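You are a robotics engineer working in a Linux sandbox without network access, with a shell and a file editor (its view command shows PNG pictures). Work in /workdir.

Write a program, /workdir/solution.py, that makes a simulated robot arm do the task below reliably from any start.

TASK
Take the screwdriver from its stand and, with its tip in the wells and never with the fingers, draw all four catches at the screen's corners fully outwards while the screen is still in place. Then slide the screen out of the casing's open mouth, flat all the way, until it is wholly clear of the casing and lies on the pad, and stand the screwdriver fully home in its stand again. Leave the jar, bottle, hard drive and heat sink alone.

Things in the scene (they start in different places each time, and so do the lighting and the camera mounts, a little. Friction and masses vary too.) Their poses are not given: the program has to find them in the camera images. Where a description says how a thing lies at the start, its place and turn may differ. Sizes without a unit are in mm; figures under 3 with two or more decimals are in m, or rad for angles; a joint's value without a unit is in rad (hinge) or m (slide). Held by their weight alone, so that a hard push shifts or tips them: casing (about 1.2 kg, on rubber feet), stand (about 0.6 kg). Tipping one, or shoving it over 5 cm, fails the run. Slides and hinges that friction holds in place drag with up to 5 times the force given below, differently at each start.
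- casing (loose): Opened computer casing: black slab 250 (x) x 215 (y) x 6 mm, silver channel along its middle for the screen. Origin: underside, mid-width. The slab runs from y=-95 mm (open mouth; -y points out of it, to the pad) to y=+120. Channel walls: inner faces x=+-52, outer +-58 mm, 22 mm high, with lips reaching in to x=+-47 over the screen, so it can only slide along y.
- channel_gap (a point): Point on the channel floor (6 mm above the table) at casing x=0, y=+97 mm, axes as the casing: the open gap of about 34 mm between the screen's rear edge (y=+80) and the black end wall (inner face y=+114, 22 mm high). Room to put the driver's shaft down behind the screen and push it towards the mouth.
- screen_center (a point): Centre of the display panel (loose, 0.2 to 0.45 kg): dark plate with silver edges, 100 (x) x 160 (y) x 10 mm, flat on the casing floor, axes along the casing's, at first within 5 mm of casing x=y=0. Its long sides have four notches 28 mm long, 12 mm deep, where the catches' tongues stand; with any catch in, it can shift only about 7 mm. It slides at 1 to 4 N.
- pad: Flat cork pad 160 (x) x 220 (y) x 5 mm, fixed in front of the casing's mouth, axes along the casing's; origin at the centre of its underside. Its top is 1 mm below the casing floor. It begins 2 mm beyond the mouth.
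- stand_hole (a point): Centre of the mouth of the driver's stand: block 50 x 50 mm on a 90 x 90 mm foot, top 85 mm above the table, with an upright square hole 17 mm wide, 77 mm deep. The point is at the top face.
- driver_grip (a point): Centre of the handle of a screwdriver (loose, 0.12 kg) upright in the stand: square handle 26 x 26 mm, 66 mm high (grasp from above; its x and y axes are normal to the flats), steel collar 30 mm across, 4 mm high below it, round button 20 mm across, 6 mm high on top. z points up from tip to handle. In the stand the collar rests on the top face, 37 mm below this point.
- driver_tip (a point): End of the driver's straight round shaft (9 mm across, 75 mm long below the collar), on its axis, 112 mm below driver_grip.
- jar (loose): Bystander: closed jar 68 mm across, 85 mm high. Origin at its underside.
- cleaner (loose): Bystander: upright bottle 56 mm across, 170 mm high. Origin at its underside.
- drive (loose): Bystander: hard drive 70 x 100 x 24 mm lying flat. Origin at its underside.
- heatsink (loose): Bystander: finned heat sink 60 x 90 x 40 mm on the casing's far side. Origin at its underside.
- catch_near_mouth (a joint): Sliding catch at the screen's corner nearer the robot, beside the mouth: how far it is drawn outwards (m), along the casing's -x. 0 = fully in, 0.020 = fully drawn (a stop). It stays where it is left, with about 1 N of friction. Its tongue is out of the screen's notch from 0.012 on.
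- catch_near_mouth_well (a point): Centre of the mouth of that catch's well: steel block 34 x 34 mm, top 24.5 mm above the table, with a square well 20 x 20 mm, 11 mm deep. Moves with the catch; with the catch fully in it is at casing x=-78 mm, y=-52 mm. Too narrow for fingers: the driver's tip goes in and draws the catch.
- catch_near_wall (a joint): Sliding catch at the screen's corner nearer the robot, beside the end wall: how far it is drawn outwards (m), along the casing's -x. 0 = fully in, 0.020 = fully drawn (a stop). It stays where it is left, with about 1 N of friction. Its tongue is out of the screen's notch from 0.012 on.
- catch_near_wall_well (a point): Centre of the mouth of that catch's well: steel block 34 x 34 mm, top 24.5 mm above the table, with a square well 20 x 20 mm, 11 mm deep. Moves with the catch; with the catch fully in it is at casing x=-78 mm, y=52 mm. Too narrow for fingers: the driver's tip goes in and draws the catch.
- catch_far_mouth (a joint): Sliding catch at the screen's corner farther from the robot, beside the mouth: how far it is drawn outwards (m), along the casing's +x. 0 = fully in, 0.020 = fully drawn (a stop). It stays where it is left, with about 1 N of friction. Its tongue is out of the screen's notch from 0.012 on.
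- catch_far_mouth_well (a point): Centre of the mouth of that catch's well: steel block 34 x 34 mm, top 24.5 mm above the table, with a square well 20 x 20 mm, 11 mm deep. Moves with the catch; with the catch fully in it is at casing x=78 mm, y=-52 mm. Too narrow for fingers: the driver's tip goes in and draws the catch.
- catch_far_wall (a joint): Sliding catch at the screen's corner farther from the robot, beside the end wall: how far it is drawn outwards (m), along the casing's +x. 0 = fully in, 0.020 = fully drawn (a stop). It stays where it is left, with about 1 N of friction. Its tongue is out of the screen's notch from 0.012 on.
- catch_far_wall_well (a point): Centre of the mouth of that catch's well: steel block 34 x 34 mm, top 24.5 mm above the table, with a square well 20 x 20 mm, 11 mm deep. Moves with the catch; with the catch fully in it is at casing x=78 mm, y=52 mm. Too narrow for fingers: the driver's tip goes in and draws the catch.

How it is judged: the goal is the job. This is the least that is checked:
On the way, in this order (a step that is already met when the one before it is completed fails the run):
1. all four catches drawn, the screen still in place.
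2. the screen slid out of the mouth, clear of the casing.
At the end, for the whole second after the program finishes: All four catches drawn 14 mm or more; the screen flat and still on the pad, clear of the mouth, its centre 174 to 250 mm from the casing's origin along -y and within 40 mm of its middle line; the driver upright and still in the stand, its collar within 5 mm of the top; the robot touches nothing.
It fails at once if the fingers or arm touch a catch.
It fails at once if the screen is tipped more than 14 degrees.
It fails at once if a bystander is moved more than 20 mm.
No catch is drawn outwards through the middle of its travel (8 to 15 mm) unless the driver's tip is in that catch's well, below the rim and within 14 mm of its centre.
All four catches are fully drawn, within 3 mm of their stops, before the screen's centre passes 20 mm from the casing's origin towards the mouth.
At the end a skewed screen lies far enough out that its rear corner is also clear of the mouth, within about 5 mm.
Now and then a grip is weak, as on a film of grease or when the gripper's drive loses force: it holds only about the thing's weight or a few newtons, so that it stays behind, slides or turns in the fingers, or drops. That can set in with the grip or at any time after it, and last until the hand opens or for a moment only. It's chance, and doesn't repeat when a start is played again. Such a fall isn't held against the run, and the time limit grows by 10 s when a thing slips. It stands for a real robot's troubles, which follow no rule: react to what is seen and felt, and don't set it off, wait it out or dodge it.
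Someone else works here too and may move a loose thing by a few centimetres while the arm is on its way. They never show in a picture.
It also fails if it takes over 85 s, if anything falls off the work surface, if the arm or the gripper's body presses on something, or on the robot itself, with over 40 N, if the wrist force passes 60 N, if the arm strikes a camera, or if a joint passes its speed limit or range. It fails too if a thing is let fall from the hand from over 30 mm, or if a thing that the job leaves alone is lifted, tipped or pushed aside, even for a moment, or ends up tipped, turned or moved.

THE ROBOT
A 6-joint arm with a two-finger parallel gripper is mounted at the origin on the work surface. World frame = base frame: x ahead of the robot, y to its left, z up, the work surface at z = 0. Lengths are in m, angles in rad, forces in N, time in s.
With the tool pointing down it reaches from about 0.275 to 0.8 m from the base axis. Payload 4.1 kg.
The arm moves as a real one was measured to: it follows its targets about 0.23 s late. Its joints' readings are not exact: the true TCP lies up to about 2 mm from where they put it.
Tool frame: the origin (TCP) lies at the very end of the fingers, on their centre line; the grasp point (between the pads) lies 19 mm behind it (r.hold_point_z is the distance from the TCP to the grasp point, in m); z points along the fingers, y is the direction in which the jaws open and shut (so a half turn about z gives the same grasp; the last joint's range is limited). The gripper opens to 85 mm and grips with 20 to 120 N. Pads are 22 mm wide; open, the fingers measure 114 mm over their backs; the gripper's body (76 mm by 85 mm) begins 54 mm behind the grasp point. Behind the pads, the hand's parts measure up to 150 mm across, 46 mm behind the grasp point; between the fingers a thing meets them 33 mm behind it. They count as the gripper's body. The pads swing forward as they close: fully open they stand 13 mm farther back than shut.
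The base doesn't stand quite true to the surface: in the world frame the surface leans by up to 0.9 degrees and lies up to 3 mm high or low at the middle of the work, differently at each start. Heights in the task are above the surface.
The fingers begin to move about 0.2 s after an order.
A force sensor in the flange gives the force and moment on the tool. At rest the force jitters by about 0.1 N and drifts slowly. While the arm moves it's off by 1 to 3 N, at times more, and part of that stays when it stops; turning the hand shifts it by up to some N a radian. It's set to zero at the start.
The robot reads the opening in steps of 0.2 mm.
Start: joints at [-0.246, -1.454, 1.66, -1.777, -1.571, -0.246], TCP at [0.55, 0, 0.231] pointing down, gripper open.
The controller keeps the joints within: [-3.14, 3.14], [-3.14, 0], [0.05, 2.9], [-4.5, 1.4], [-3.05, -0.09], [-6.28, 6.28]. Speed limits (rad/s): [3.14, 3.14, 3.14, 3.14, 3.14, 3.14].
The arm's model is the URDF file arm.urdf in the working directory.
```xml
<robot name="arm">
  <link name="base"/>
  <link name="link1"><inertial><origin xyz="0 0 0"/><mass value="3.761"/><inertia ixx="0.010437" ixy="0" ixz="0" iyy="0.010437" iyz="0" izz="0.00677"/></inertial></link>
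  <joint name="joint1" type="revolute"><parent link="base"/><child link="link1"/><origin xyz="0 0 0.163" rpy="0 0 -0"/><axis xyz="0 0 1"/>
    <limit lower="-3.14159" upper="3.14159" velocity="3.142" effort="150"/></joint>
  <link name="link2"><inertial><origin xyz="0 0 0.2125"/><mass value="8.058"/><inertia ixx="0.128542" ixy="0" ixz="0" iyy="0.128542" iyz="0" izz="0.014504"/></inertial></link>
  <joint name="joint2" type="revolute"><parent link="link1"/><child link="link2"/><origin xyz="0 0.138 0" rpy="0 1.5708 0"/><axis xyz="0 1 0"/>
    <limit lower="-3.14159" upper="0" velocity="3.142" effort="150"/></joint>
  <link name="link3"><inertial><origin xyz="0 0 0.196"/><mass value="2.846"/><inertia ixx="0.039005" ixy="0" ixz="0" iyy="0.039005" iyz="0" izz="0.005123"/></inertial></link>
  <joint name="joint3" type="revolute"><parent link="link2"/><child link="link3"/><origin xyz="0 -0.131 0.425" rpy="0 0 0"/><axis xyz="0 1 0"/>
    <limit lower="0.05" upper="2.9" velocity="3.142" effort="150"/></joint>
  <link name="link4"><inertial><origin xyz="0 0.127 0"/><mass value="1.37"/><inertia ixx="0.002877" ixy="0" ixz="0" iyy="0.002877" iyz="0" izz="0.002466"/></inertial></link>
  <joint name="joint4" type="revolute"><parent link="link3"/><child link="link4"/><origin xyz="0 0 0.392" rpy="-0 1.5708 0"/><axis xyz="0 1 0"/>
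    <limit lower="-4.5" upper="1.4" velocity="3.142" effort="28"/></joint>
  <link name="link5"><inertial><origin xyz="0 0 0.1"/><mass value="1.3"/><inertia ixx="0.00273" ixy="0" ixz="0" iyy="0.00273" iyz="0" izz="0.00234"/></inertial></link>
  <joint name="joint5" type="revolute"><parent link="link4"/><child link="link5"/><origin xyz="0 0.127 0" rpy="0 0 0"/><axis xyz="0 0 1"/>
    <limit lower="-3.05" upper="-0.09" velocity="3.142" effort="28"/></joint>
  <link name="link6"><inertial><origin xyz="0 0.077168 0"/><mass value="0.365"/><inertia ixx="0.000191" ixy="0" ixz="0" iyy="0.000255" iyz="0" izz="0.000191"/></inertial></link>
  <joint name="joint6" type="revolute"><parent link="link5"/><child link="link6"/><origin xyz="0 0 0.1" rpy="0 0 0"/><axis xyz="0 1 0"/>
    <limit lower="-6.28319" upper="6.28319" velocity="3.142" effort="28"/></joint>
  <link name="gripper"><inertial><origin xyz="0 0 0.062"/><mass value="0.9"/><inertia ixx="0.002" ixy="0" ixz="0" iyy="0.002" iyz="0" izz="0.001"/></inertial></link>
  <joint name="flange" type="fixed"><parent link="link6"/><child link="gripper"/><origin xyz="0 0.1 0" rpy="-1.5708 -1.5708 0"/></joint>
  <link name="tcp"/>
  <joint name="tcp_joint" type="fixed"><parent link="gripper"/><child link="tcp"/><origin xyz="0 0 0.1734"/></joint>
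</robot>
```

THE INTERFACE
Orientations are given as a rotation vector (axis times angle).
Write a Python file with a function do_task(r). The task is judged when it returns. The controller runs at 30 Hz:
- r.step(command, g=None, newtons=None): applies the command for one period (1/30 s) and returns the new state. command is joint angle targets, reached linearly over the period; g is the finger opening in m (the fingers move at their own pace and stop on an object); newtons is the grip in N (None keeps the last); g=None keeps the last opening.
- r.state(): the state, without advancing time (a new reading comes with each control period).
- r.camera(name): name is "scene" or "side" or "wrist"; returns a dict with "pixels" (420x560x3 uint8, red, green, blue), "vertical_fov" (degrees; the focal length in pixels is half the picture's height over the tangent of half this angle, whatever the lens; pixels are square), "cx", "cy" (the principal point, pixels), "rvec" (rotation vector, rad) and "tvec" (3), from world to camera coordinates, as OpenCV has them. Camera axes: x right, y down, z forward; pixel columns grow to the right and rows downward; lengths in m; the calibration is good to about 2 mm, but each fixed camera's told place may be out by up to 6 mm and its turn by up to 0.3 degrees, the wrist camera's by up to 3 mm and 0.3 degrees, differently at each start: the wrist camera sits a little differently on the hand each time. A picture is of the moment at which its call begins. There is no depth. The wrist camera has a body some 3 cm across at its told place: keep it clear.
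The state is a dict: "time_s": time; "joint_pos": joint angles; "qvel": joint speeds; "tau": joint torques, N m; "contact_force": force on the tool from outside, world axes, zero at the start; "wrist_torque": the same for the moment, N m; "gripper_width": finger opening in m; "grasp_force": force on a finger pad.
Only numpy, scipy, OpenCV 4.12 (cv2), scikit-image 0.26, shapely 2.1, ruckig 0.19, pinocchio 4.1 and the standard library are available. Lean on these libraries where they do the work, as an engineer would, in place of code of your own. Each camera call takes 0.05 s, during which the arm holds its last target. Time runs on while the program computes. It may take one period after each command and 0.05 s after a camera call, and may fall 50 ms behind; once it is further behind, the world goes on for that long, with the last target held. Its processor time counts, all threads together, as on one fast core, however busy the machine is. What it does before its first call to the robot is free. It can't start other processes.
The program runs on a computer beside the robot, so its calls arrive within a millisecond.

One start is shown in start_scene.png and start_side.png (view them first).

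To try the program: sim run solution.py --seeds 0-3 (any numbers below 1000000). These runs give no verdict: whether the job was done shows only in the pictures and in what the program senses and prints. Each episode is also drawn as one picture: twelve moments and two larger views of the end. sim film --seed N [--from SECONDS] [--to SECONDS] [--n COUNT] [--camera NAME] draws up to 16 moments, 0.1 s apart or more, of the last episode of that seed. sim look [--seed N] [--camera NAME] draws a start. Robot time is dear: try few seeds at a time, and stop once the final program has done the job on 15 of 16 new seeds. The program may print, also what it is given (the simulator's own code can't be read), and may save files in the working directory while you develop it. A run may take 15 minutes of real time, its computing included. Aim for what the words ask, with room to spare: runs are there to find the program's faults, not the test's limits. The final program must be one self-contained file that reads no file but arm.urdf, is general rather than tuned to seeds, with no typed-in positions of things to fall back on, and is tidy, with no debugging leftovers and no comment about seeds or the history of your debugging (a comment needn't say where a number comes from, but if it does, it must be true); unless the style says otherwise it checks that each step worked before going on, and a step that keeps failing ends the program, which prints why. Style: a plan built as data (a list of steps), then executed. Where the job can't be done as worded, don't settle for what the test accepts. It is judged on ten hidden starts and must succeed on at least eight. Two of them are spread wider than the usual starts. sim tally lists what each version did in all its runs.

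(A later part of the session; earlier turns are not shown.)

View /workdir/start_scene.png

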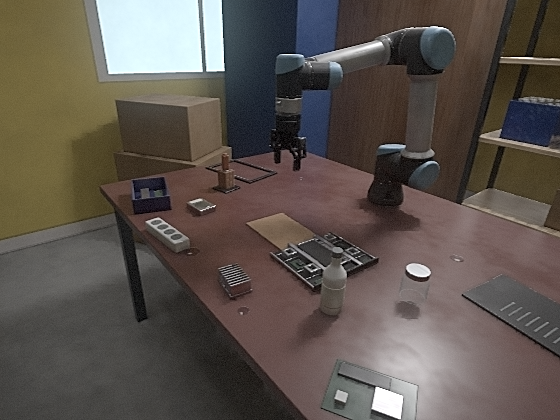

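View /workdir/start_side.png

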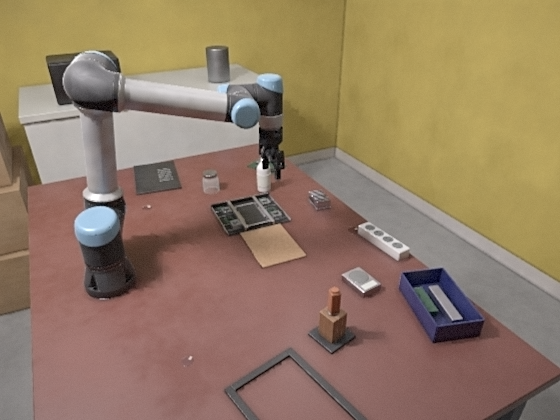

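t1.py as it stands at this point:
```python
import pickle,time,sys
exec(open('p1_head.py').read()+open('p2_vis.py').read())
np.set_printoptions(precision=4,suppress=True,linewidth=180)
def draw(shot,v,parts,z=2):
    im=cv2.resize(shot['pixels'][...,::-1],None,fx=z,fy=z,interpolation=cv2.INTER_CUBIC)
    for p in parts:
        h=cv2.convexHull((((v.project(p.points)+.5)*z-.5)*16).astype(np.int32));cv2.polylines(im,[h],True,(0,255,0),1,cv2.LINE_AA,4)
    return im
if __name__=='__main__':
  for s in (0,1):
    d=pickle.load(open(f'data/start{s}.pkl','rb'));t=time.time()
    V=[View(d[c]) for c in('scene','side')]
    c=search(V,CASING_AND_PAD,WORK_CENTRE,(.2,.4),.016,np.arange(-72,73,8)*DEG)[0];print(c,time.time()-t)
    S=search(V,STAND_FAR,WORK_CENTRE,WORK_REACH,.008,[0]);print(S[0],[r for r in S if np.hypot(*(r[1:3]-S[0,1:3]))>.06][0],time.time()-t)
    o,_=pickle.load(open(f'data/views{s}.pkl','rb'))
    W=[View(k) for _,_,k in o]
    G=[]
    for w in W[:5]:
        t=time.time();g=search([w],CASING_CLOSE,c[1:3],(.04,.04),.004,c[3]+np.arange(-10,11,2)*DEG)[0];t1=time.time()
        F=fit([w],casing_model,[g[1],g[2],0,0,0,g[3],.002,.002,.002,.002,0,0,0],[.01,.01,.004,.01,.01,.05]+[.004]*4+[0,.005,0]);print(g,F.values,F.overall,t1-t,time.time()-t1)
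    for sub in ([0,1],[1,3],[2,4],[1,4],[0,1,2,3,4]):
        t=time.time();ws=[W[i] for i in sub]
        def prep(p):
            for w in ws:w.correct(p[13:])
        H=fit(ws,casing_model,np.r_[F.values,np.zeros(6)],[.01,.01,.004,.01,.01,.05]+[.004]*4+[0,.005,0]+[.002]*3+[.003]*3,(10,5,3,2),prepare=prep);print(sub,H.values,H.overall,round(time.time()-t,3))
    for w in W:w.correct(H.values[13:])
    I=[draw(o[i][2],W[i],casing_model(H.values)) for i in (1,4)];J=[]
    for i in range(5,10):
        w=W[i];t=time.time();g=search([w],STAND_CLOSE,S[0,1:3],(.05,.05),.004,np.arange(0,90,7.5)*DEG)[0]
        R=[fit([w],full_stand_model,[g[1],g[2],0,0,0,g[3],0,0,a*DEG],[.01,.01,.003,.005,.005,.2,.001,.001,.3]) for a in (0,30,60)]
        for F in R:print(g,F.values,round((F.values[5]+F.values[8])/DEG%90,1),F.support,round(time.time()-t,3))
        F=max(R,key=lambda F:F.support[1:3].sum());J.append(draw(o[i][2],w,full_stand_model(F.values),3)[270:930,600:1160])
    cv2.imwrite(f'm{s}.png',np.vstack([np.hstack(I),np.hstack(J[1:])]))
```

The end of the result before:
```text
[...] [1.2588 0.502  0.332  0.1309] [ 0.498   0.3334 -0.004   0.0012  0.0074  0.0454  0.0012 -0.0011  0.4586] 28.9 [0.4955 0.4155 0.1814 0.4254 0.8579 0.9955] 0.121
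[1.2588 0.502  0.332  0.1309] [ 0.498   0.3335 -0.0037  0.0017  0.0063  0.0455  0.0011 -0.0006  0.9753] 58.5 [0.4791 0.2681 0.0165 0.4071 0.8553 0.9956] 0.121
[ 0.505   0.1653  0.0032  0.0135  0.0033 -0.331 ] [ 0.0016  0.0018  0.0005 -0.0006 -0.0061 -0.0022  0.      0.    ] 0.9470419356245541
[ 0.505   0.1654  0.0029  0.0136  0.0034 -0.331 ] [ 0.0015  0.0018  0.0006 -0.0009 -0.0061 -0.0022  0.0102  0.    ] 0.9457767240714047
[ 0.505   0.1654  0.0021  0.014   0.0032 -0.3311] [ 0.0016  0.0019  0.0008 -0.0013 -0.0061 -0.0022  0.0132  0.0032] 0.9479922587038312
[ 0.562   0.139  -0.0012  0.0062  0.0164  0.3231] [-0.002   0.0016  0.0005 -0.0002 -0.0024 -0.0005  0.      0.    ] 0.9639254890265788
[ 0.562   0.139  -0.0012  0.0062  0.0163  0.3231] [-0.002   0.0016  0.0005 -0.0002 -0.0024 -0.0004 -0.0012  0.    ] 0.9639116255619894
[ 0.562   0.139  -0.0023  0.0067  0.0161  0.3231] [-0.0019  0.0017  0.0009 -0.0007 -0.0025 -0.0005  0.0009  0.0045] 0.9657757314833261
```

```bash
cd /workdir; cat > p3_arm.py <<'E'

# ---------------------------------------------------------------- the arm

LEAD = 0.10             # s; targets are sent this far ahead of the path, against the servo's lag
JOINT_SPEED = 2.2       # rad/s
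TURN_SPEED = 2.0        # rad/s
FLANGE_TO_TCP = 0.1734
OPEN = 85 * MM


def pointing_down(position, yaw):
    return frame(position, (0, 0, yaw)) @ frame(rotvec=(np.pi, 0, 0))


class Arm:
    """Straight moves of the tool, which a watcher of the robot's state can cut short."""

    def __init__(self, robot):
        self.model = pin.buildModelFromUrdf("arm.urdf")
        self.data = self.model.createData()
        self.tcp = self.model.getFrameId("tcp")
        self.robot = robot
        self.state = robot.state()
        self.target = np.array(self.state["joint_pos"])

    def forward(self, joints):
        pin.framesForwardKinematics(self.model, self.data, joints)
        return self.data.oMf[self.tcp].homogeneous.copy()

    def inverse(self, pose, joints):
        for _ in range(12):
            error = pin.log6(pin.SE3(np.linalg.solve(self.forward(joints), pose))).vector
            if np.abs(error).max() < 1e-5:
                if np.all((joints > self.model.lowerPositionLimit + 0.03)
                          & (joints < self.model.upperPositionLimit - 0.03)):
                    return joints
                break
            joints = joints + np.linalg.solve(pin.computeFrameJacobian(self.model, self.data, joints, self.tcp), error)
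        raise StepFailed(f"the arm cannot reach {pose[:3, 3].round(3)}")

    @property
    def pose(self):
        return self.forward(np.array(self.state["joint_pos"]))

    @property
    def aim(self):
        return self.forward(self.target)

    def step(self, command=None, **grip):
        self.state = self.robot.step(self.target if command is None else command, **grip)
        return self.state

    def path(self, goal, speed, acceleration):
        """Joint targets, one per period, along the straight line from the present target to `goal`."""
        start = self.aim
        shift, turn = goal[:3, 3] - start[:3, 3], pin.log3(goal[:3, :3] @ start[:3, :3].T)
        length, angle = np.linalg.norm(shift) + 1e-5, np.linalg.norm(turn) + 1e-5
        knots, joints = np.linspace(0, 1, int(length / 0.01 + angle / 0.05) + 2), [self.target]
        for share in knots[1:]:
            pose = frame(rotvec=share * turn) @ start
            pose[:3, 3] = start[:3, 3] + share * shift
            joints.append(self.inverse(pose, joints[-1]))
        joints = np.array(joints)
        steepest = np.abs(np.diff(joints, axis=0)).max() / knots[1] + 1e-5
        limits, profile = ruckig.InputParameter(1), ruckig.Trajectory(1)
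        limits.target_position = [1.0]
        limits.max_velocity = [min(speed / length, TURN_SPEED / angle, JOINT_SPEED / steepest)]
        limits.max_acceleration = [min(acceleration / length, 6 / steepest)]
        limits.max_jerk = [7 * limits.max_acceleration[0]]
        ruckig.Ruckig(1).calculate(limits, profile)
        times = np.minimum(np.arange(1, int(profile.duration / DT) + 2) * DT, profile.duration)
        shares = [profile.at_time(t)[0][0] for t in times]
        return np.array([np.interp(shares, knots, column) for column in joints.T]).T

    def move(self, goal, speed=0.5, acceleration=1.3, until=None, settle=True):
        """Move the tool to `goal`. Return True if `until(state)` stopped it first."""
        for target in self.path(goal, speed, acceleration):
            command, self.target = target + (target - self.target) * LEAD / DT, target
            self.step(command)
            if until and until(self.state):
                return self.halt()
        return settle and self.settle(until)

    def settle(self, until=None):
        for _ in range(15):
            self.step()
            if until and until(self.state):
                return self.halt()
            if np.abs(self.state["joint_pos"] - self.target).max() < 1e-3 and np.abs(self.state["qvel"]).max() < 0.012:
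                break
        return False

    def halt(self):
        """Go back to where the arm is now, since it is still following older targets."""
        self.target = np.array(self.state["joint_pos"])
        for _ in range(5):
            self.step()
        return True

    def shift(self, by, **options):
        return self.move(frame(by) @ self.aim, **options)

    def fingers(self, opening, newtons=None):
        """Order an opening and wait until the fingers have stopped; return the opening reached."""
        widths = [self.step(g=opening, newtons=newtons)["gripper_width"]]
        while len(widths) < 60 and (len(widths) < 11 or np.ptp(widths[-4:]) > 0.3 * MM):
            widths.append(self.step()["gripper_width"])
        return widths[-1]

    def load(self):
        """Force and moment on the tool, averaged over a moment at rest."""
        return np.mean([np.r_[s["contact_force"], s["wrist_torque"]] for s in (self.step() for _ in range(3))], axis=0)

E
cat > dev1.py <<'E'
import pickle,os
exec(''.join(open(f).read() for f in('p1_head.py','p2_vis.py','p3_arm.py')))
np.set_printoptions(precision=4,suppress=True,linewidth=180)
class Rec:
    def __init__(s,r):s.r=r;s.log=[];s.shots=[];s.tag=''
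    def state(s):return s.r.state()
    def step(s,q,**k):
        x=s.r.step(q,**k);s.log.append((s.tag,x,q));return x
    def camera(s,n):
        x=s.r.state();k=s.r.camera(n);s.shots.append((s.tag,n,x,k));return k
def do_task(r):
    r=Rec(r)
    try:run(r)
    finally:pickle.dump((r.log,r.shots),open(f'data/dev{len(os.listdir("data"))}.pkl','wb'))
def run(r):
    A=Arm(r)
    V=[View(r.camera(c)) for c in('scene','side')]
    c=search(V,CASING_AND_PAD,WORK_CENTRE,(.2,.4),.016,np.arange(-72,73,8)*DEG)[0]
    S=search(V,STAND_FAR,WORK_CENTRE,WORK_REACH,.008,[0])[0]
    A.move(pointing_down((c[1],c[2],.28),c[3]));w0=View(r.camera('wrist'))
    g=search([w0],CASING_CLOSE,c[1:3],(.04,.04),.004,c[3]+np.arange(-10,11,2)*DEG)[0]
    A.move(pointing_down((g[1],g[2],.2),g[3]+np.pi/2));w1=View(r.camera('wrist'))
    def prep(p):
        for w in (w0,w1):w.correct(p[13:])
    H=fit([w0,w1],casing_model,np.r_[g[1],g[2],0,0,0,g[3],[.002]*4,np.zeros(9)],[.01,.01,.004,.01,.01,.05]+[.004]*4+[0,.005,0]+[.002]*3+[.003]*3,(10,5,3,2),prepare=prep)
    mount=H.values[13:];cas=H.values[:13];print(H.values,H.overall,A.state['time_s'])
    def look():
        v=View(r.camera('wrist'));v.correct(mount);return v
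    A.move(pointing_down((S[1],S[2],.23),0));w=look()
    g=search([w],STAND_CLOSE,S[1:3],(.05,.05),.004,np.arange(0,90,7.5)*DEG)[0]
    sp=[.01,.01,.003,.005,.005,.2,.001,.001,.3]
    F=max([fit([w],full_stand_model,[g[1],g[2],0,cas[3],cas[4],g[3],0,0,a*DEG],sp) for a in (0,22,45,67)],key=lambda F:F.support[1:3].sum())
    D=standing_driver(F.values);yaw=wrap(heading(D),np.pi/2);print(F.values,F.support)
    A.move(pointing_down(apply(D,(0,0,.165)),yaw));w=look();F=fit([w],full_stand_model,F.values,sp);print(F.values,F.support)
    D=standing_driver(F.values);yaw+=wrap(heading(D)-yaw,np.pi/2);r.tag='down'
    G=pointing_down(apply(D,(0,0,.122-.0187)),yaw);A.move(G,.15);look();r.tag='close'
    print(A.fingers(0,60),A.state['time_s']);look();r.tag='lift';A.shift(UP*.12,speed=.2);look();r.tag='carry'
    L=.1033;T=placed(cas);yaw=cas[5]+np.pi/2
    A.move(pointing_down(apply(T,(0,0,.2+L)),yaw));look()
    for i,n in enumerate(CATCHES):
        r.tag='hover';side=CATCHES[n][0]
        A.move(pointing_down(apply(T,well(n,cas[6+i],.04+L)),yaw));w=look()
        F=fit([w],casing_model,cas,[.005,.005,.002,.002,.002,.02]+[.002]*4+[0,.002,0]);print(F.values,F.overall)
        r.tag='in'+n;f0=A.load();A.move(pointing_down(apply(T,well(n,cas[6+i],.02+L)),yaw),.04,settle=False,until=lambda s:s['contact_force'][2]-f0[2]>4)
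        print(A.move(pointing_down(apply(T,well(n,cas[6+i],.008+L)),yaw),.01,until=lambda s:s['contact_force'][2]-f0[2]>4),apply(np.linalg.inv(T),A.pose[:3,3])-UP*L)
        A.shift(UP*.003);look();r.tag='pull'+n;f0=A.load();d=T[:3,0]*side
        A.shift(d*(.029-cas[6+i]),speed=.02,until=lambda s:(f0[:3]-s['contact_force'])@d>9)
        print(apply(np.linalg.inv(T),A.pose[:3,3])-UP*L);look();r.tag='out'
        A.shift(-d*.004,settle=False);A.shift(UP*.025);cas[6+i]=.02;look()
    r.tag='gap';yaw=cas[5]
    A.move(pointing_down(apply(T,(0,.097,.04+L)),yaw));look();A.move(pointing_down(apply(T,(0,.097,.011+L)),yaw),.04)
    r.tag='push';A.move(pointing_down(apply(T,(0,-.12,.011+L)),yaw),.06);look();r.tag='up'
    A.shift(T[:3,1]*.004,settle=False);A.shift(UP*.18);look()
    r.tag='back';A.move(frame(UP*.11)@G);look();A.move(frame(UP*.085)@G);look();print(A.state['time_s'])
    r.tag='insert';f0=A.load();print(A.move(frame(-UP*.002)@G,.03,until=lambda s:s['contact_force'][2]-f0[2]>4),A.pose[:3,3]-G[:3,3]);r.tag='open';A.fingers(OPEN);A.shift(UP*.08);look()
E
sim run dev1.py --seeds 2; ls data
```

```text
seed 2: ran (51.47 s, 0.13 s of it while the program computed)
  peaks (forces smoothed over 0.04 s; joint_speed as a share of its limit): {'wrist_N': 15.65, 'joint_speed': 0.67}
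  printed:
    [ 0.594   0.0675 -0.0013  0.0168 -0.0013 -0.28    0.003   0.004   0.0017  0.0023  0.      0.0018  0.     -0.0003  0.002   0.001  -0.0015  0.001   0.0005] 0.9762313993883805 2.725
    [ 0.5179 -0.4378 -0.0078  0.0129 -0.0013  1.2272  0.0009 -0.0005 -0.2974] [0.5218 0.4424 0.2478 0.7288 0.9756 1.    ]
    [ 0.517  -0.4378 -0.0088  0.0138 -0.003   1.2266  0.0001  0.0004 -0.2032] [0.5276 0.5527 0.1653 0.8694 1.     0.9865]
    0.025404 7.3833
    [ 0.5939  0.0677 -0.0024  0.017  -0.0011 -0.2819  0.003   0.0051  0.0021  0.0025  0.      0.0017  0.    ] 0.6023777616404234
    True [-0.0807  0.0521  0.0109]
    [-0.1065  0.0519  0.0142]
    [ 0.592   0.0682 -0.002   0.0166 -0.0021 -0.2771  0.0199  0.004   0.002   0.0025  0.      0.0017  0.    ] 0.8862690360097388
    True [-0.0816 -0.052   0.0128]
    [-0.1064 -0.052   0.0161]
    [ 0.5922  0.0668 -0.0016  0.0167 -0.0007 -0.2766  0.02    0.0198  0.0018  0.0024  0.      0.0017  0.    ] 0.9406306298737673
    True [ 0.0799 -0.052   0.0121]
    [ 0.1046 -0.0519  0.0145]
    [ 0.5949  0.0663 -0.0017  0.0165 -0.0016 -0.2781  0.0196  0.02    0.0167  0.0024  0.      0.0017  0.    ] 0.6786182270543036
    True [0.0805 0.052  0.0124]
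    [0.1061 0.0521 0.0151]
    45.1333
    True [ 0.0004 -0.0004 -0.    ]
seed 2 drawn, picture: /workdir/pics/film_5_2.png
1 run
dev4.pkl
start0.pkl
start1.pkl
views0.pkl
views1.pkl
```

```bash
cd /workdir; cat > t3.py <<'E'
exec(open('t1.py').read().split("if __name__")[0]+open('p3_arm.py').read())
log,shots=pickle.load(open('data/dev4.pkl','rb'))
class R:
    def state(s):return log[0][1]
A=Arm(R())
I=[k['pixels'][...,::-1].copy() for t,n,s,k in shots if n=='wrist']
print([(i,t) for i,(t,n,s,k) in enumerate(shots[2:])])
sel=[4,5,6,7,8,9,10,11,12,17,20,21,22,23,24,25,26,27,28,29][:20];sel=[i for i in sel if i<len(I)]
J=[I[i] for i in sel];J+=[I[0]*0]*(20-len(J))
cv2.imwrite('m0.png',np.vstack([np.hstack(J[i*4:i*4+4]) for i in range(5)]))
for i,(t,s,q) in enumerate(log):
    if t in('innear_wall','pullnear_wall','pullfar_mouth','close') and i%2==0 or t in('push','lift') and i%5==0:print(t,round(s['time_s'],2),(A.forward(s['joint_pos'])[:3,3]*1e3).round(1),s['contact_force'].round(1),s['wrist_torque'].round(2),round(s['gripper_width'],4),round(s['grasp_force'],1))
E
python t3.py
```

View /workdir/m0.png

```text
[(0, ''), (1, ''), (2, ''), (3, ''), (4, 'down'), (5, 'close'), (6, 'lift'), (7, 'carry'), (8, 'hover'), (9, 'innear_wall'), (10, 'pullnear_wall'), (11, 'out'), (12, 'hover'), (13, 'innear_mouth'), (14, 'pullnear_mouth'), (15, 'out'), (16, 'hover'), (17, 'infar_mouth'), (18, 'pullfar_mouth'), (19, 'out'), (20, 'hover'), (21, 'infar_wall'), (22, 'pullfar_wall'), (23, 'out'), (24, 'gap'), (25, 'push'), (26, 'up'), (27, 'back'), (28, 'back'), (29, 'open')]
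close 6.72 [ 516.3 -439.1  104.5] [-0.5 -0.6  0.3] [-0.   -0.01 -0.01] 0.0854 0.0
close 6.78 [ 516.3 -439.1  104.5] [-0.8 -1.   0.2] [-0.01 -0.02  0.  ] 0.0854 0.0
close 6.85 [ 516.3 -439.1  104.5] [-0.6 -0.9  0.4] [ 0.   -0.02  0.  ] 0.0854 0.0
close 6.92 [ 516.3 -439.1  104.5] [-0.5 -0.6  0.4] [-0.01  0.   -0.01] 0.0776 0.0
close 6.98 [ 516.3 -439.1  104.5] [-0.7 -0.6  0.3] [ 0.01 -0.02 -0.01] 0.0686 0.0
close 7.05 [ 516.3 -439.1  104.5] [-0.7 -1.   0.3] [ 0.   -0.01  0.  ] 0.059 0.0
close 7.12 [ 516.3 -439.1  104.5] [-0.7 -0.7  0.2] [0. 0. 0.] 0.0491 0.0
close 7.18 [ 516.3 -439.1  104.5] [-0.9 -0.6  0.4] [ 0.01 -0.01 -0.01] 0.0388 0.0
close 7.25 [ 516.3 -439.1  104.5] [-0.9 -0.7 -0.1] [-0.   -0.02 -0.01] 0.0282 0.0
close 7.32 [ 516.4 -439.2  104.6] [-0.8 -1.   1.4] [-0.03 -0.09 -0.01] 0.0254 61.7
close 7.38 [ 516.4 -439.2  104.6] [-0.2 -1.   1.4] [-0.02 -0.08 -0.01] 0.0254 61.7
lift 7.57 [ 516.3 -439.1  104.7] [-0.7 -0.6 -0.8] [-0.   -0.03 -0.01] 0.0254 61.7
lift 7.73 [ 516.1 -438.9  114.3] [-0.7 -0.6 -3.1] [ 0.01 -0.01 -0.01] 0.0254 61.7
lift 7.9 [ 516.3 -439.1  143.7] [-1.7 -1.5 -1.7] [ 0.02 -0.02 -0.01] 0.0254 61.7
lift 8.07 [ 516.4 -439.2  176.8] [-1.1 -0.1 -0.6] [ 0.02 -0.01 -0.  ] 0.0254 61.7
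lift 8.23 [ 516.5 -439.3  208.6] [-0.7 -0.6 -0.2] [ 0.02 -0.02 -0.01] 0.0254 61.7
lift 8.4 [ 516.4 -439.2  223. ] [-0.1 -0.5 -0.9] [ 0.02 -0.01  0.01] 0.0254 61.7
innear_wall 11.65 [530.3 137.4 143.1] [-0.4  0.9 -0.7] [-0.    0.    0.01] 0.0254 61.5
innear_wall 11.72 [530.3 137.4 143.1] [-0.1  1.1 -0.9] [-0.02 -0.01  0.01] 0.0254 61.5
innear_wall 11.78 [530.3 137.4 143. ] [-0.1  1.1 -0.8] [-0.01  0.01  0.03] 0.0254 61.5
innear_wall 11.85 [530.3 137.5 142.5] [ 0.   1.  -0.2] [-0.01 -0.01  0.01] 0.0254 61.5
innear_wall 11.92 [530.4 137.5 140.8] [-0.3  1.4 -0.3] [-0.01 -0.02  0.02] 0.0254 61.5
innear_wall 11.98 [530.3 137.5 138.5] [-0.3  1.5 -0.4] [-0.01 -0.01  0.02] 0.0254 61.5
innear_wall 12.05 [530.3 137.6 135.9] [ 0.1  1.1 -0.8] [-0.02  0.01  0.01] 0.0254 61.5
innear_wall 12.12 [530.3 137.6 133.3] [-0.   1.5 -1.4] [-0.01 -0.01  0.02] 0.0254 61.5
innear_wall 12.18 [530.3 137.6 130.6] [ 0.2  1.6 -0.8] [ 0.01 -0.01  0.03] 0.0254 61.5
innear_wall 12.25 [530.3 137.7 127.9] [ 0.2  1.3 -1. ] [-0.02 -0.01  0.04] 0.0254 61.5
innear_wall 12.32 [530.3 137.7 125.4] [-0.2  1.2 -1. ] [ 0.   -0.01  0.01] 0.0254 61.5
innear_wall 12.38 [530.2 137.8 123.9] [-0.3  1.3 -1. ] [-0.01 -0.    0.02] 0.0254 61.5
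innear_wall 12.45 [530.3 137.8 123.2] [-0.1  1.3 -0.8] [ 0.   -0.01  0.03] 0.0254 61.5
innear_wall 12.52 [530.3 137.8 122.6] [-0.  1. -1.] [-0.01 -0.01  0.02] 0.0254 61.5
innear_wall 12.58 [530.3 137.8 121.9] [-0.2  1.1 -1. ] [-0.01 -0.02  0.01] 0.0254 61.5
innear_wall 12.65 [530.3 137.8 121.3] [-0.4  1.1 -0.8] [ 0.   -0.01  0.02] 0.0254 61.5
innear_wall 12.72 [530.3 137.8 120.6] [-0.2  1.2 -0.6] [-0.01  0.    0.01] 0.0254 61.5
innear_wall 12.78 [530.3 137.8 119.9] [-0.2  1.4 -0.8] [-0.01 -0.    0.02] 0.0254 61.5
innear_wall 12.85 [530.3 137.8 119.3] [-0.5  1.4 -0.5] [-0.01 -0.    0.02] 0.0254 61.5
innear_wall 12.92 [530.3 137.8 118.6] [-0.6  1.3 -0.7] [-0.02 -0.01  0.01] 0.0254 61.5
innear_wall 12.98 [530.3 137.9 117.9] [-0.3  1.  -1.1] [-0.02  0.01  0.01] 0.0254 61.5
innear_wall 13.05 [530.3 137.9 117.3] [-0.   1.6 -0.9] [-0.    0.01  0.02] 0.0254 61.5
innear_wall 13.12 [530.3 137.9 116.6] [-0.2  1.4 -0.9] [-0.01 -0.01  0.02] 0.0254 61.5
innear_wall 13.18 [530.3 137.9 116. ] [-0.3  1.1 -1.1] [-0.01 -0.01  0.01] 0.0254 61.5
innear_wall 13.25 [530.3 137.9 115.3] [-0.9  1.6  1.7] [-0.02  0.09  0.02] 0.0254 61.6
innear_wall 13.32 [530.4 137.9 114.8] [-0.2  1.4  0.7] [0.04 0.26 0.02] 0.0254 61.5
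innear_wall 13.38 [530.3 138.  114.1] [-2.7  1.3  7.4] [0.09 0.83 0.01] 0.0254 62.5
innear_wall 13.45 [530.6 138.  113.9] [-2.9  0.7 12. ] [-0.15  0.83  0.  ] 0.0254 62.9
innear_wall 13.52 [530.7 137.9 114. ] [-2.2  0.7  9.5] [-0.18  0.64  0.02] 0.0254 62.9
innear_wall 13.58 [530.6 137.9 114.1] [-1.4  0.7  6.2] [-0.14  0.29  0.02] 0.0254 62.5
innear_wall 13.65 [530.5 138.  114.1] [-0.7  1.1  3.9] [-0.09  0.12  0.02] 0.0254 62.2
innear_wall 13.72 [530.3 138.  114.5] [-0.2  1.  -1.4] [-0.01  0.01  0.02] 0.0254 61.6
innear_wall 13.78 [530.2 138.  115.6] [-0.   1.2 -1.3] [-0.01  0.    0.02] 0.0254 61.6
innear_wall 13.85 [530.2 138.  116.5] [-0.2  0.9 -1.1] [-0.   -0.    0.01] 0.0254 61.6
pullnear_wall 13.97 [530.2 138.  116.9] [-0.   1.3 -1.1] [-0.01  0.01  0.02] 0.0254 61.6
pullnear_wall 14.03 [530.2 138.  116.9] [ 0.   1.1 -1.8] [0.01 0.01 0.02] 0.0254 61.6
pullnear_wall 14.1 [530.2 138.  116.9] [ 0.1  1.2 -1.4] [0.   0.   0.02] 0.0254 61.6
pullnear_wall 14.17 [530.1 138.  117. ] [ 0.4  1.1 -1.3] [-0.02 -0.02  0.03] 0.0254 61.6
pullnear_wall 14.23 [529.3 138.2 116.9] [ 0.   1.4 -1.4] [-0.01 -0.02  0.02] 0.0254 61.6
pullnear_wall 14.3 [528.2 138.6 116.9] [ 0.3  1.6 -1.3] [-0.01  0.01  0.01] 0.0254 61.6
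pullnear_wall 14.37 [527.  138.9 117. ] [ 0.2  1.3 -1.4] [0.01 0.01 0.01] 0.0254 61.6
pullnear_wall 14.43 [525.8 139.3 117. ] [-0.   1.1 -1.5] [-0.    0.01  0.02] 0.0254 61.6
pullnear_wall 14.5 [524.7 139.6 117.1] [ 2.2  0.4 -1.7] [-0.22 -0.77  0.02] 0.0254 61.5
pullnear_wall 14.57 [523.5 139.9 117.1] [ 2.2  1.  -1.5] [-0.19 -0.76  0.02] 0.0254 61.5
pullnear_wall 14.63 [522.2 140.3 117.1] [ 2.2  0.9 -1.4] [-0.19 -0.77  0.02] 0.0254 61.5
pullnear_wall 14.7 [520.9 140.7 117.1] [ 2.4  0.8 -1.6] [-0.2  -0.76  0.02] 0.0254 61.5
pullnear_wall 14.77 [519.6 141.  117.1] [ 2.2  1.  -1.8] [-0.19 -0.77  0.02] 0.0254 61.5
pullnear_wall 14.83 [518.3 141.4 117.1] [ 1.9  0.8 -1.8] [-0.19 -0.78  0.02] 0.0254 61.5
pullnear_wall 14.9 [517.1 141.8 117.2] [ 2.3  0.9 -1.6] [-0.18 -0.78  0.03] 0.0254 61.5
pullnear_wall 14.97 [515.8 142.1 117.2] [ 1.9  0.8 -1.5] [-0.16 -0.77  0.03] 0.0254 61.5
pullnear_wall 15.03 [514.5 142.5 117.2] [ 2.   0.7 -1.5] [-0.15 -0.77  0.02] 0.0254 61.5
pullnear_wall 15.1 [513.2 142.9 117.2] [ 1.5  1.5 -1.5] [-0.16 -0.78  0.02] 0.0254 61.5
pullnear_wall 15.17 [511.9 143.3 117.2] [ 1.8  1.2 -1.8] [-0.15 -0.77  0.02] 0.0254 61.5
pullnear_wall 15.23 [510.7 143.6 117.2] [ 2.2  0.8 -1.5] [-0.16 -0.78  0.02] 0.0254 61.5
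pullnear_wall 15.3 [509.4 144.  117.2] [ 2.2  1.1 -1.6] [-0.15 -0.79  0.03] 0.0254 61.5
pullnear_wall 15.37 [508.1 144.4 117.2] [ 3.5  0.9 -1.8] [-0.29 -1.28  0.02] 0.0254 61.4
pullnear_wall 15.43 [507.2 144.6 117.4] [ 5.7 -0.5 -1.9] [-0.67 -2.03  0.03] 0.0254 61.3
pullnear_wall 15.5 [506.4 144.7 117.4] [ 5.  -0.3 -1.7] [-0.78 -1.94  0.03] 0.0254 61.4
pullnear_wall 15.57 [506.  144.8 117.4] [ 5.3 -0.3 -1.9] [-0.8  -1.99  0.04] 0.0254 61.4
pullnear_wall 15.63 [505.9 144.8 117.4] [ 5.2 -0.5 -1.9] [-0.84 -2.01  0.03] 0.0254 61.4
pullnear_wall 15.7 [505.9 144.8 117.4] [ 5.6 -0.7 -1.9] [-0.83 -2.01  0.03] 0.0254 61.4
pullnear_wall 15.77 [505.9 144.8 117.4] [ 5.5 -0.5 -1.8] [-0.82 -2.02  0.03] 0.0254 61.4
pullnear_wall 15.83 [505.9 144.8 117.4] [ 5.6 -0.8 -1.9] [-0.83 -2.01  0.03] 0.0254 61.4
pullnear_wall 15.9 [505.9 144.8 117.4] [ 5.6 -0.6 -2.1] [-0.83 -2.01  0.02] 0.0254 61.4
pullfar_mouth 26.1 [656.   -6.4 115.8] [-0.1  1.2 -1. ] [-0.01 -0.01  0.01] 0.0254 61.8
pullfar_mouth 26.17 [656.   -6.4 115.9] [ 0.2  1.1 -1.4] [0.   0.   0.01] 0.0254 61.8
pullfar_mouth 26.23 [655.9  -6.4 115.9] [-0.   1.  -0.9] [-0.01  0.01  0.02] 0.0254 61.8
pullfar_mouth 26.3 [656.1  -6.4 115.9] [-0.4  1.3 -1.1] [0.   0.04 0.02] 0.0254 61.8
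pullfar_mouth 26.37 [656.8  -6.7 115.9] [-0.5  1.3 -1.6] [-0.01 -0.    0.02] 0.0254 61.8
pullfar_mouth 26.43 [657.9  -7.  115.9] [-0.3  1.3 -1.1] [0.   0.01 0.02] 0.0254 61.8
pullfar_mouth 26.5 [659.2  -7.3 115.9] [-0.6  1.5 -1.4] [-0.01  0.    0.02] 0.0254 61.8
pullfar_mouth 26.57 [660.3  -7.7 115.9] [-3.   1.2 -1. ] [ 0.23  0.82 -0.01] 0.0254 61.5
pullfar_mouth 26.63 [661.4  -8.  115.8] [-2.8  1.7 -0.6] [0.21 0.8  0.01] 0.0254 61.5
pullfar_mouth 26.7 [662.7  -8.3 115.8] [-3.   1.8 -1. ] [0.19 0.79 0.02] 0.0254 61.5
pullfar_mouth 26.77 [664.   -8.7 115.7] [-2.9  1.5 -0.3] [0.19 0.79 0.02] 0.0254 61.5
pullfar_mouth 26.83 [665.3  -9.  115.7] [-2.7  1.8 -0.4] [0.18 0.79 0.01] 0.0254 61.5
pullfar_mouth 26.9 [666.6  -9.4 115.7] [-2.9  1.7 -0.6] [0.16 0.78 0.  ] 0.0254 61.5
pullfar_mouth 26.97 [667.8  -9.8 115.7] [-3.   1.7 -0.8] [0.18 0.81 0.02] 0.0254 61.5
pullfar_mouth 27.03 [669.1 -10.2 115.7] [-3.1  1.9 -0.7] [ 0.17  0.79 -0.01] 0.0254 61.5
pullfar_mouth 27.1 [670.4 -10.5 115.7] [-2.8  2.2 -0.8] [0.16 0.78 0.01] 0.0254 61.5
pullfar_mouth 27.17 [671.7 -10.9 115.7] [-2.6  1.7 -0.7] [0.16 0.8  0.01] 0.0254 61.5
pullfar_mouth 27.23 [673.  -11.3 115.7] [-2.8  1.6 -0.8] [0.17 0.81 0.  ] 0.0254 61.5
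pullfar_mouth 27.3 [674.2 -11.6 115.7] [-2.8  1.9 -0.6] [ 0.15  0.81 -0.  ] 0.0254 61.5
pullfar_mouth 27.37 [675.5 -12.  115.7] [-3.4  2.5 -0.6] [0.14 0.8  0.01] 0.0254 61.5
pullfar_mouth 27.43 [676.8 -12.4 115.7] [-3.3  1.6 -0.4] [0.13 0.81 0.01] 0.0254 61.5
pullfar_mouth 27.5 [678.  -12.7 115.7] [-5.4  2.5  0.1] [0.46 1.87 0.02] 0.0254 61.5
pullfar_mouth 27.57 [678.8 -12.9 115.4] [-8.9  3.1  0.3] [0.79 3.01 0.01] 0.0254 61.6
pullfar_mouth 27.63 [680.  -13.2 115.3] [-6.9  2.6 -0.2] [0.57 2.38 0.01] 0.0254 61.8
pullfar_mouth 27.7 [680.2 -13.3 115.3] [-5.6  2.5  0.2] [0.46 1.86 0.02] 0.0254 61.7
push 37.68 [620.4 158.2 114.5] [-0.   0.2 -0.6] [ 0.08 -0.02 -0.01] 0.0254 61.6
push 37.85 [618.4 151.1 114.4] [ 0.4 -0.1 -0.7] [0.02 0.   0.01] 0.0254 61.6
push 38.02 [615.7 141.8 114.2] [ 0.6  0.7 -0.7] [ 0.39 -0.12  0.  ] 0.0254 61.6
push 38.18 [613.  132.2 114.1] [ 0.4  1.1 -1.2] [ 0.41 -0.11  0.01] 0.0254 61.6
push 38.35 [610.2 122.6 114. ] [ 0.2  1.2 -0.4] [ 0.41 -0.11  0.  ] 0.0254 61.6
push 38.52 [607.4 113.  113.8] [ 0.2  1.2 -1.3] [ 0.42 -0.11  0.  ] 0.0254 61.6
push 38.68 [604.7 103.4 113.6] [-0.1  1.4 -1.2] [ 0.42 -0.1   0.01] 0.0254 61.6
push 38.85 [601.9  93.8 113.5] [ 0.1  0.9 -1.2] [ 0.42 -0.11 -0.  ] 0.0254 61.6
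push 39.02 [599.1  84.2 113.3] [ 0.1  0.9 -0.7] [ 0.42 -0.12 -0.01] 0.0254 61.6
push 39.18 [596.4  74.6 113.1] [ 0.   1.5 -0.7] [ 0.41 -0.11 -0.01] 0.0254 61.6
push 39.35 [593.6  65.  113. ] [ 0.7  0.7 -0.6] [ 0.4  -0.1   0.01] 0.0254 61.6
push 39.52 [590.9  55.4 112.8] [ 0.2  1.1 -1. ] [ 0.41 -0.12 -0.01] 0.0254 61.6
push 39.68 [588.1  45.7 112.6] [ 0.1  0.7 -1.5] [ 0.36 -0.11  0.01] 0.0254 61.6
push 39.85 [585.3  36.1 112.4] [ 0.3  1.1 -1.8] [ 0.36 -0.11 -0.  ] 0.0254 61.6
push 40.02 [582.5  26.5 112.2] [-0.3  1.  -0.9] [ 0.37 -0.1   0.  ] 0.0254 61.6
push 40.18 [579.8  16.9 112.1] [-0.1 -0.  -1.8] [ 0.37 -0.1   0.  ] 0.0254 61.6
push 40.35 [577.    7.3 111.9] [ 0.1  0.8 -1.6] [ 0.38 -0.11 -0.  ] 0.0254 61.6
push 40.52 [574.2  -2.3 111.7] [ 0.1  1.  -1.5] [ 0.39 -0.1  -0.01] 0.0254 61.6
push 40.68 [571.5 -11.9 111.6] [ 0.5  1.3 -1.4] [ 0.38 -0.11 -0.  ] 0.0254 61.6
push 40.85 [568.7 -21.5 111.4] [ 0.3  0.8 -1.5] [ 0.31 -0.09 -0.01] 0.0254 61.6
push 41.02 [566.  -31.1 111.3] [ 0.5  1.3 -0.5] [ 0.46 -0.14  0.01] 0.0254 61.4
push 41.18 [563.2 -40.7 111.1] [-0.   1.5 -0.9] [ 0.49 -0.14  0.01] 0.0254 61.4
push 41.35 [561.  -48.3 111. ] [ 0.2  0.7 -1. ] [ 0.38 -0.12 -0.  ] 0.0254 61.4
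```

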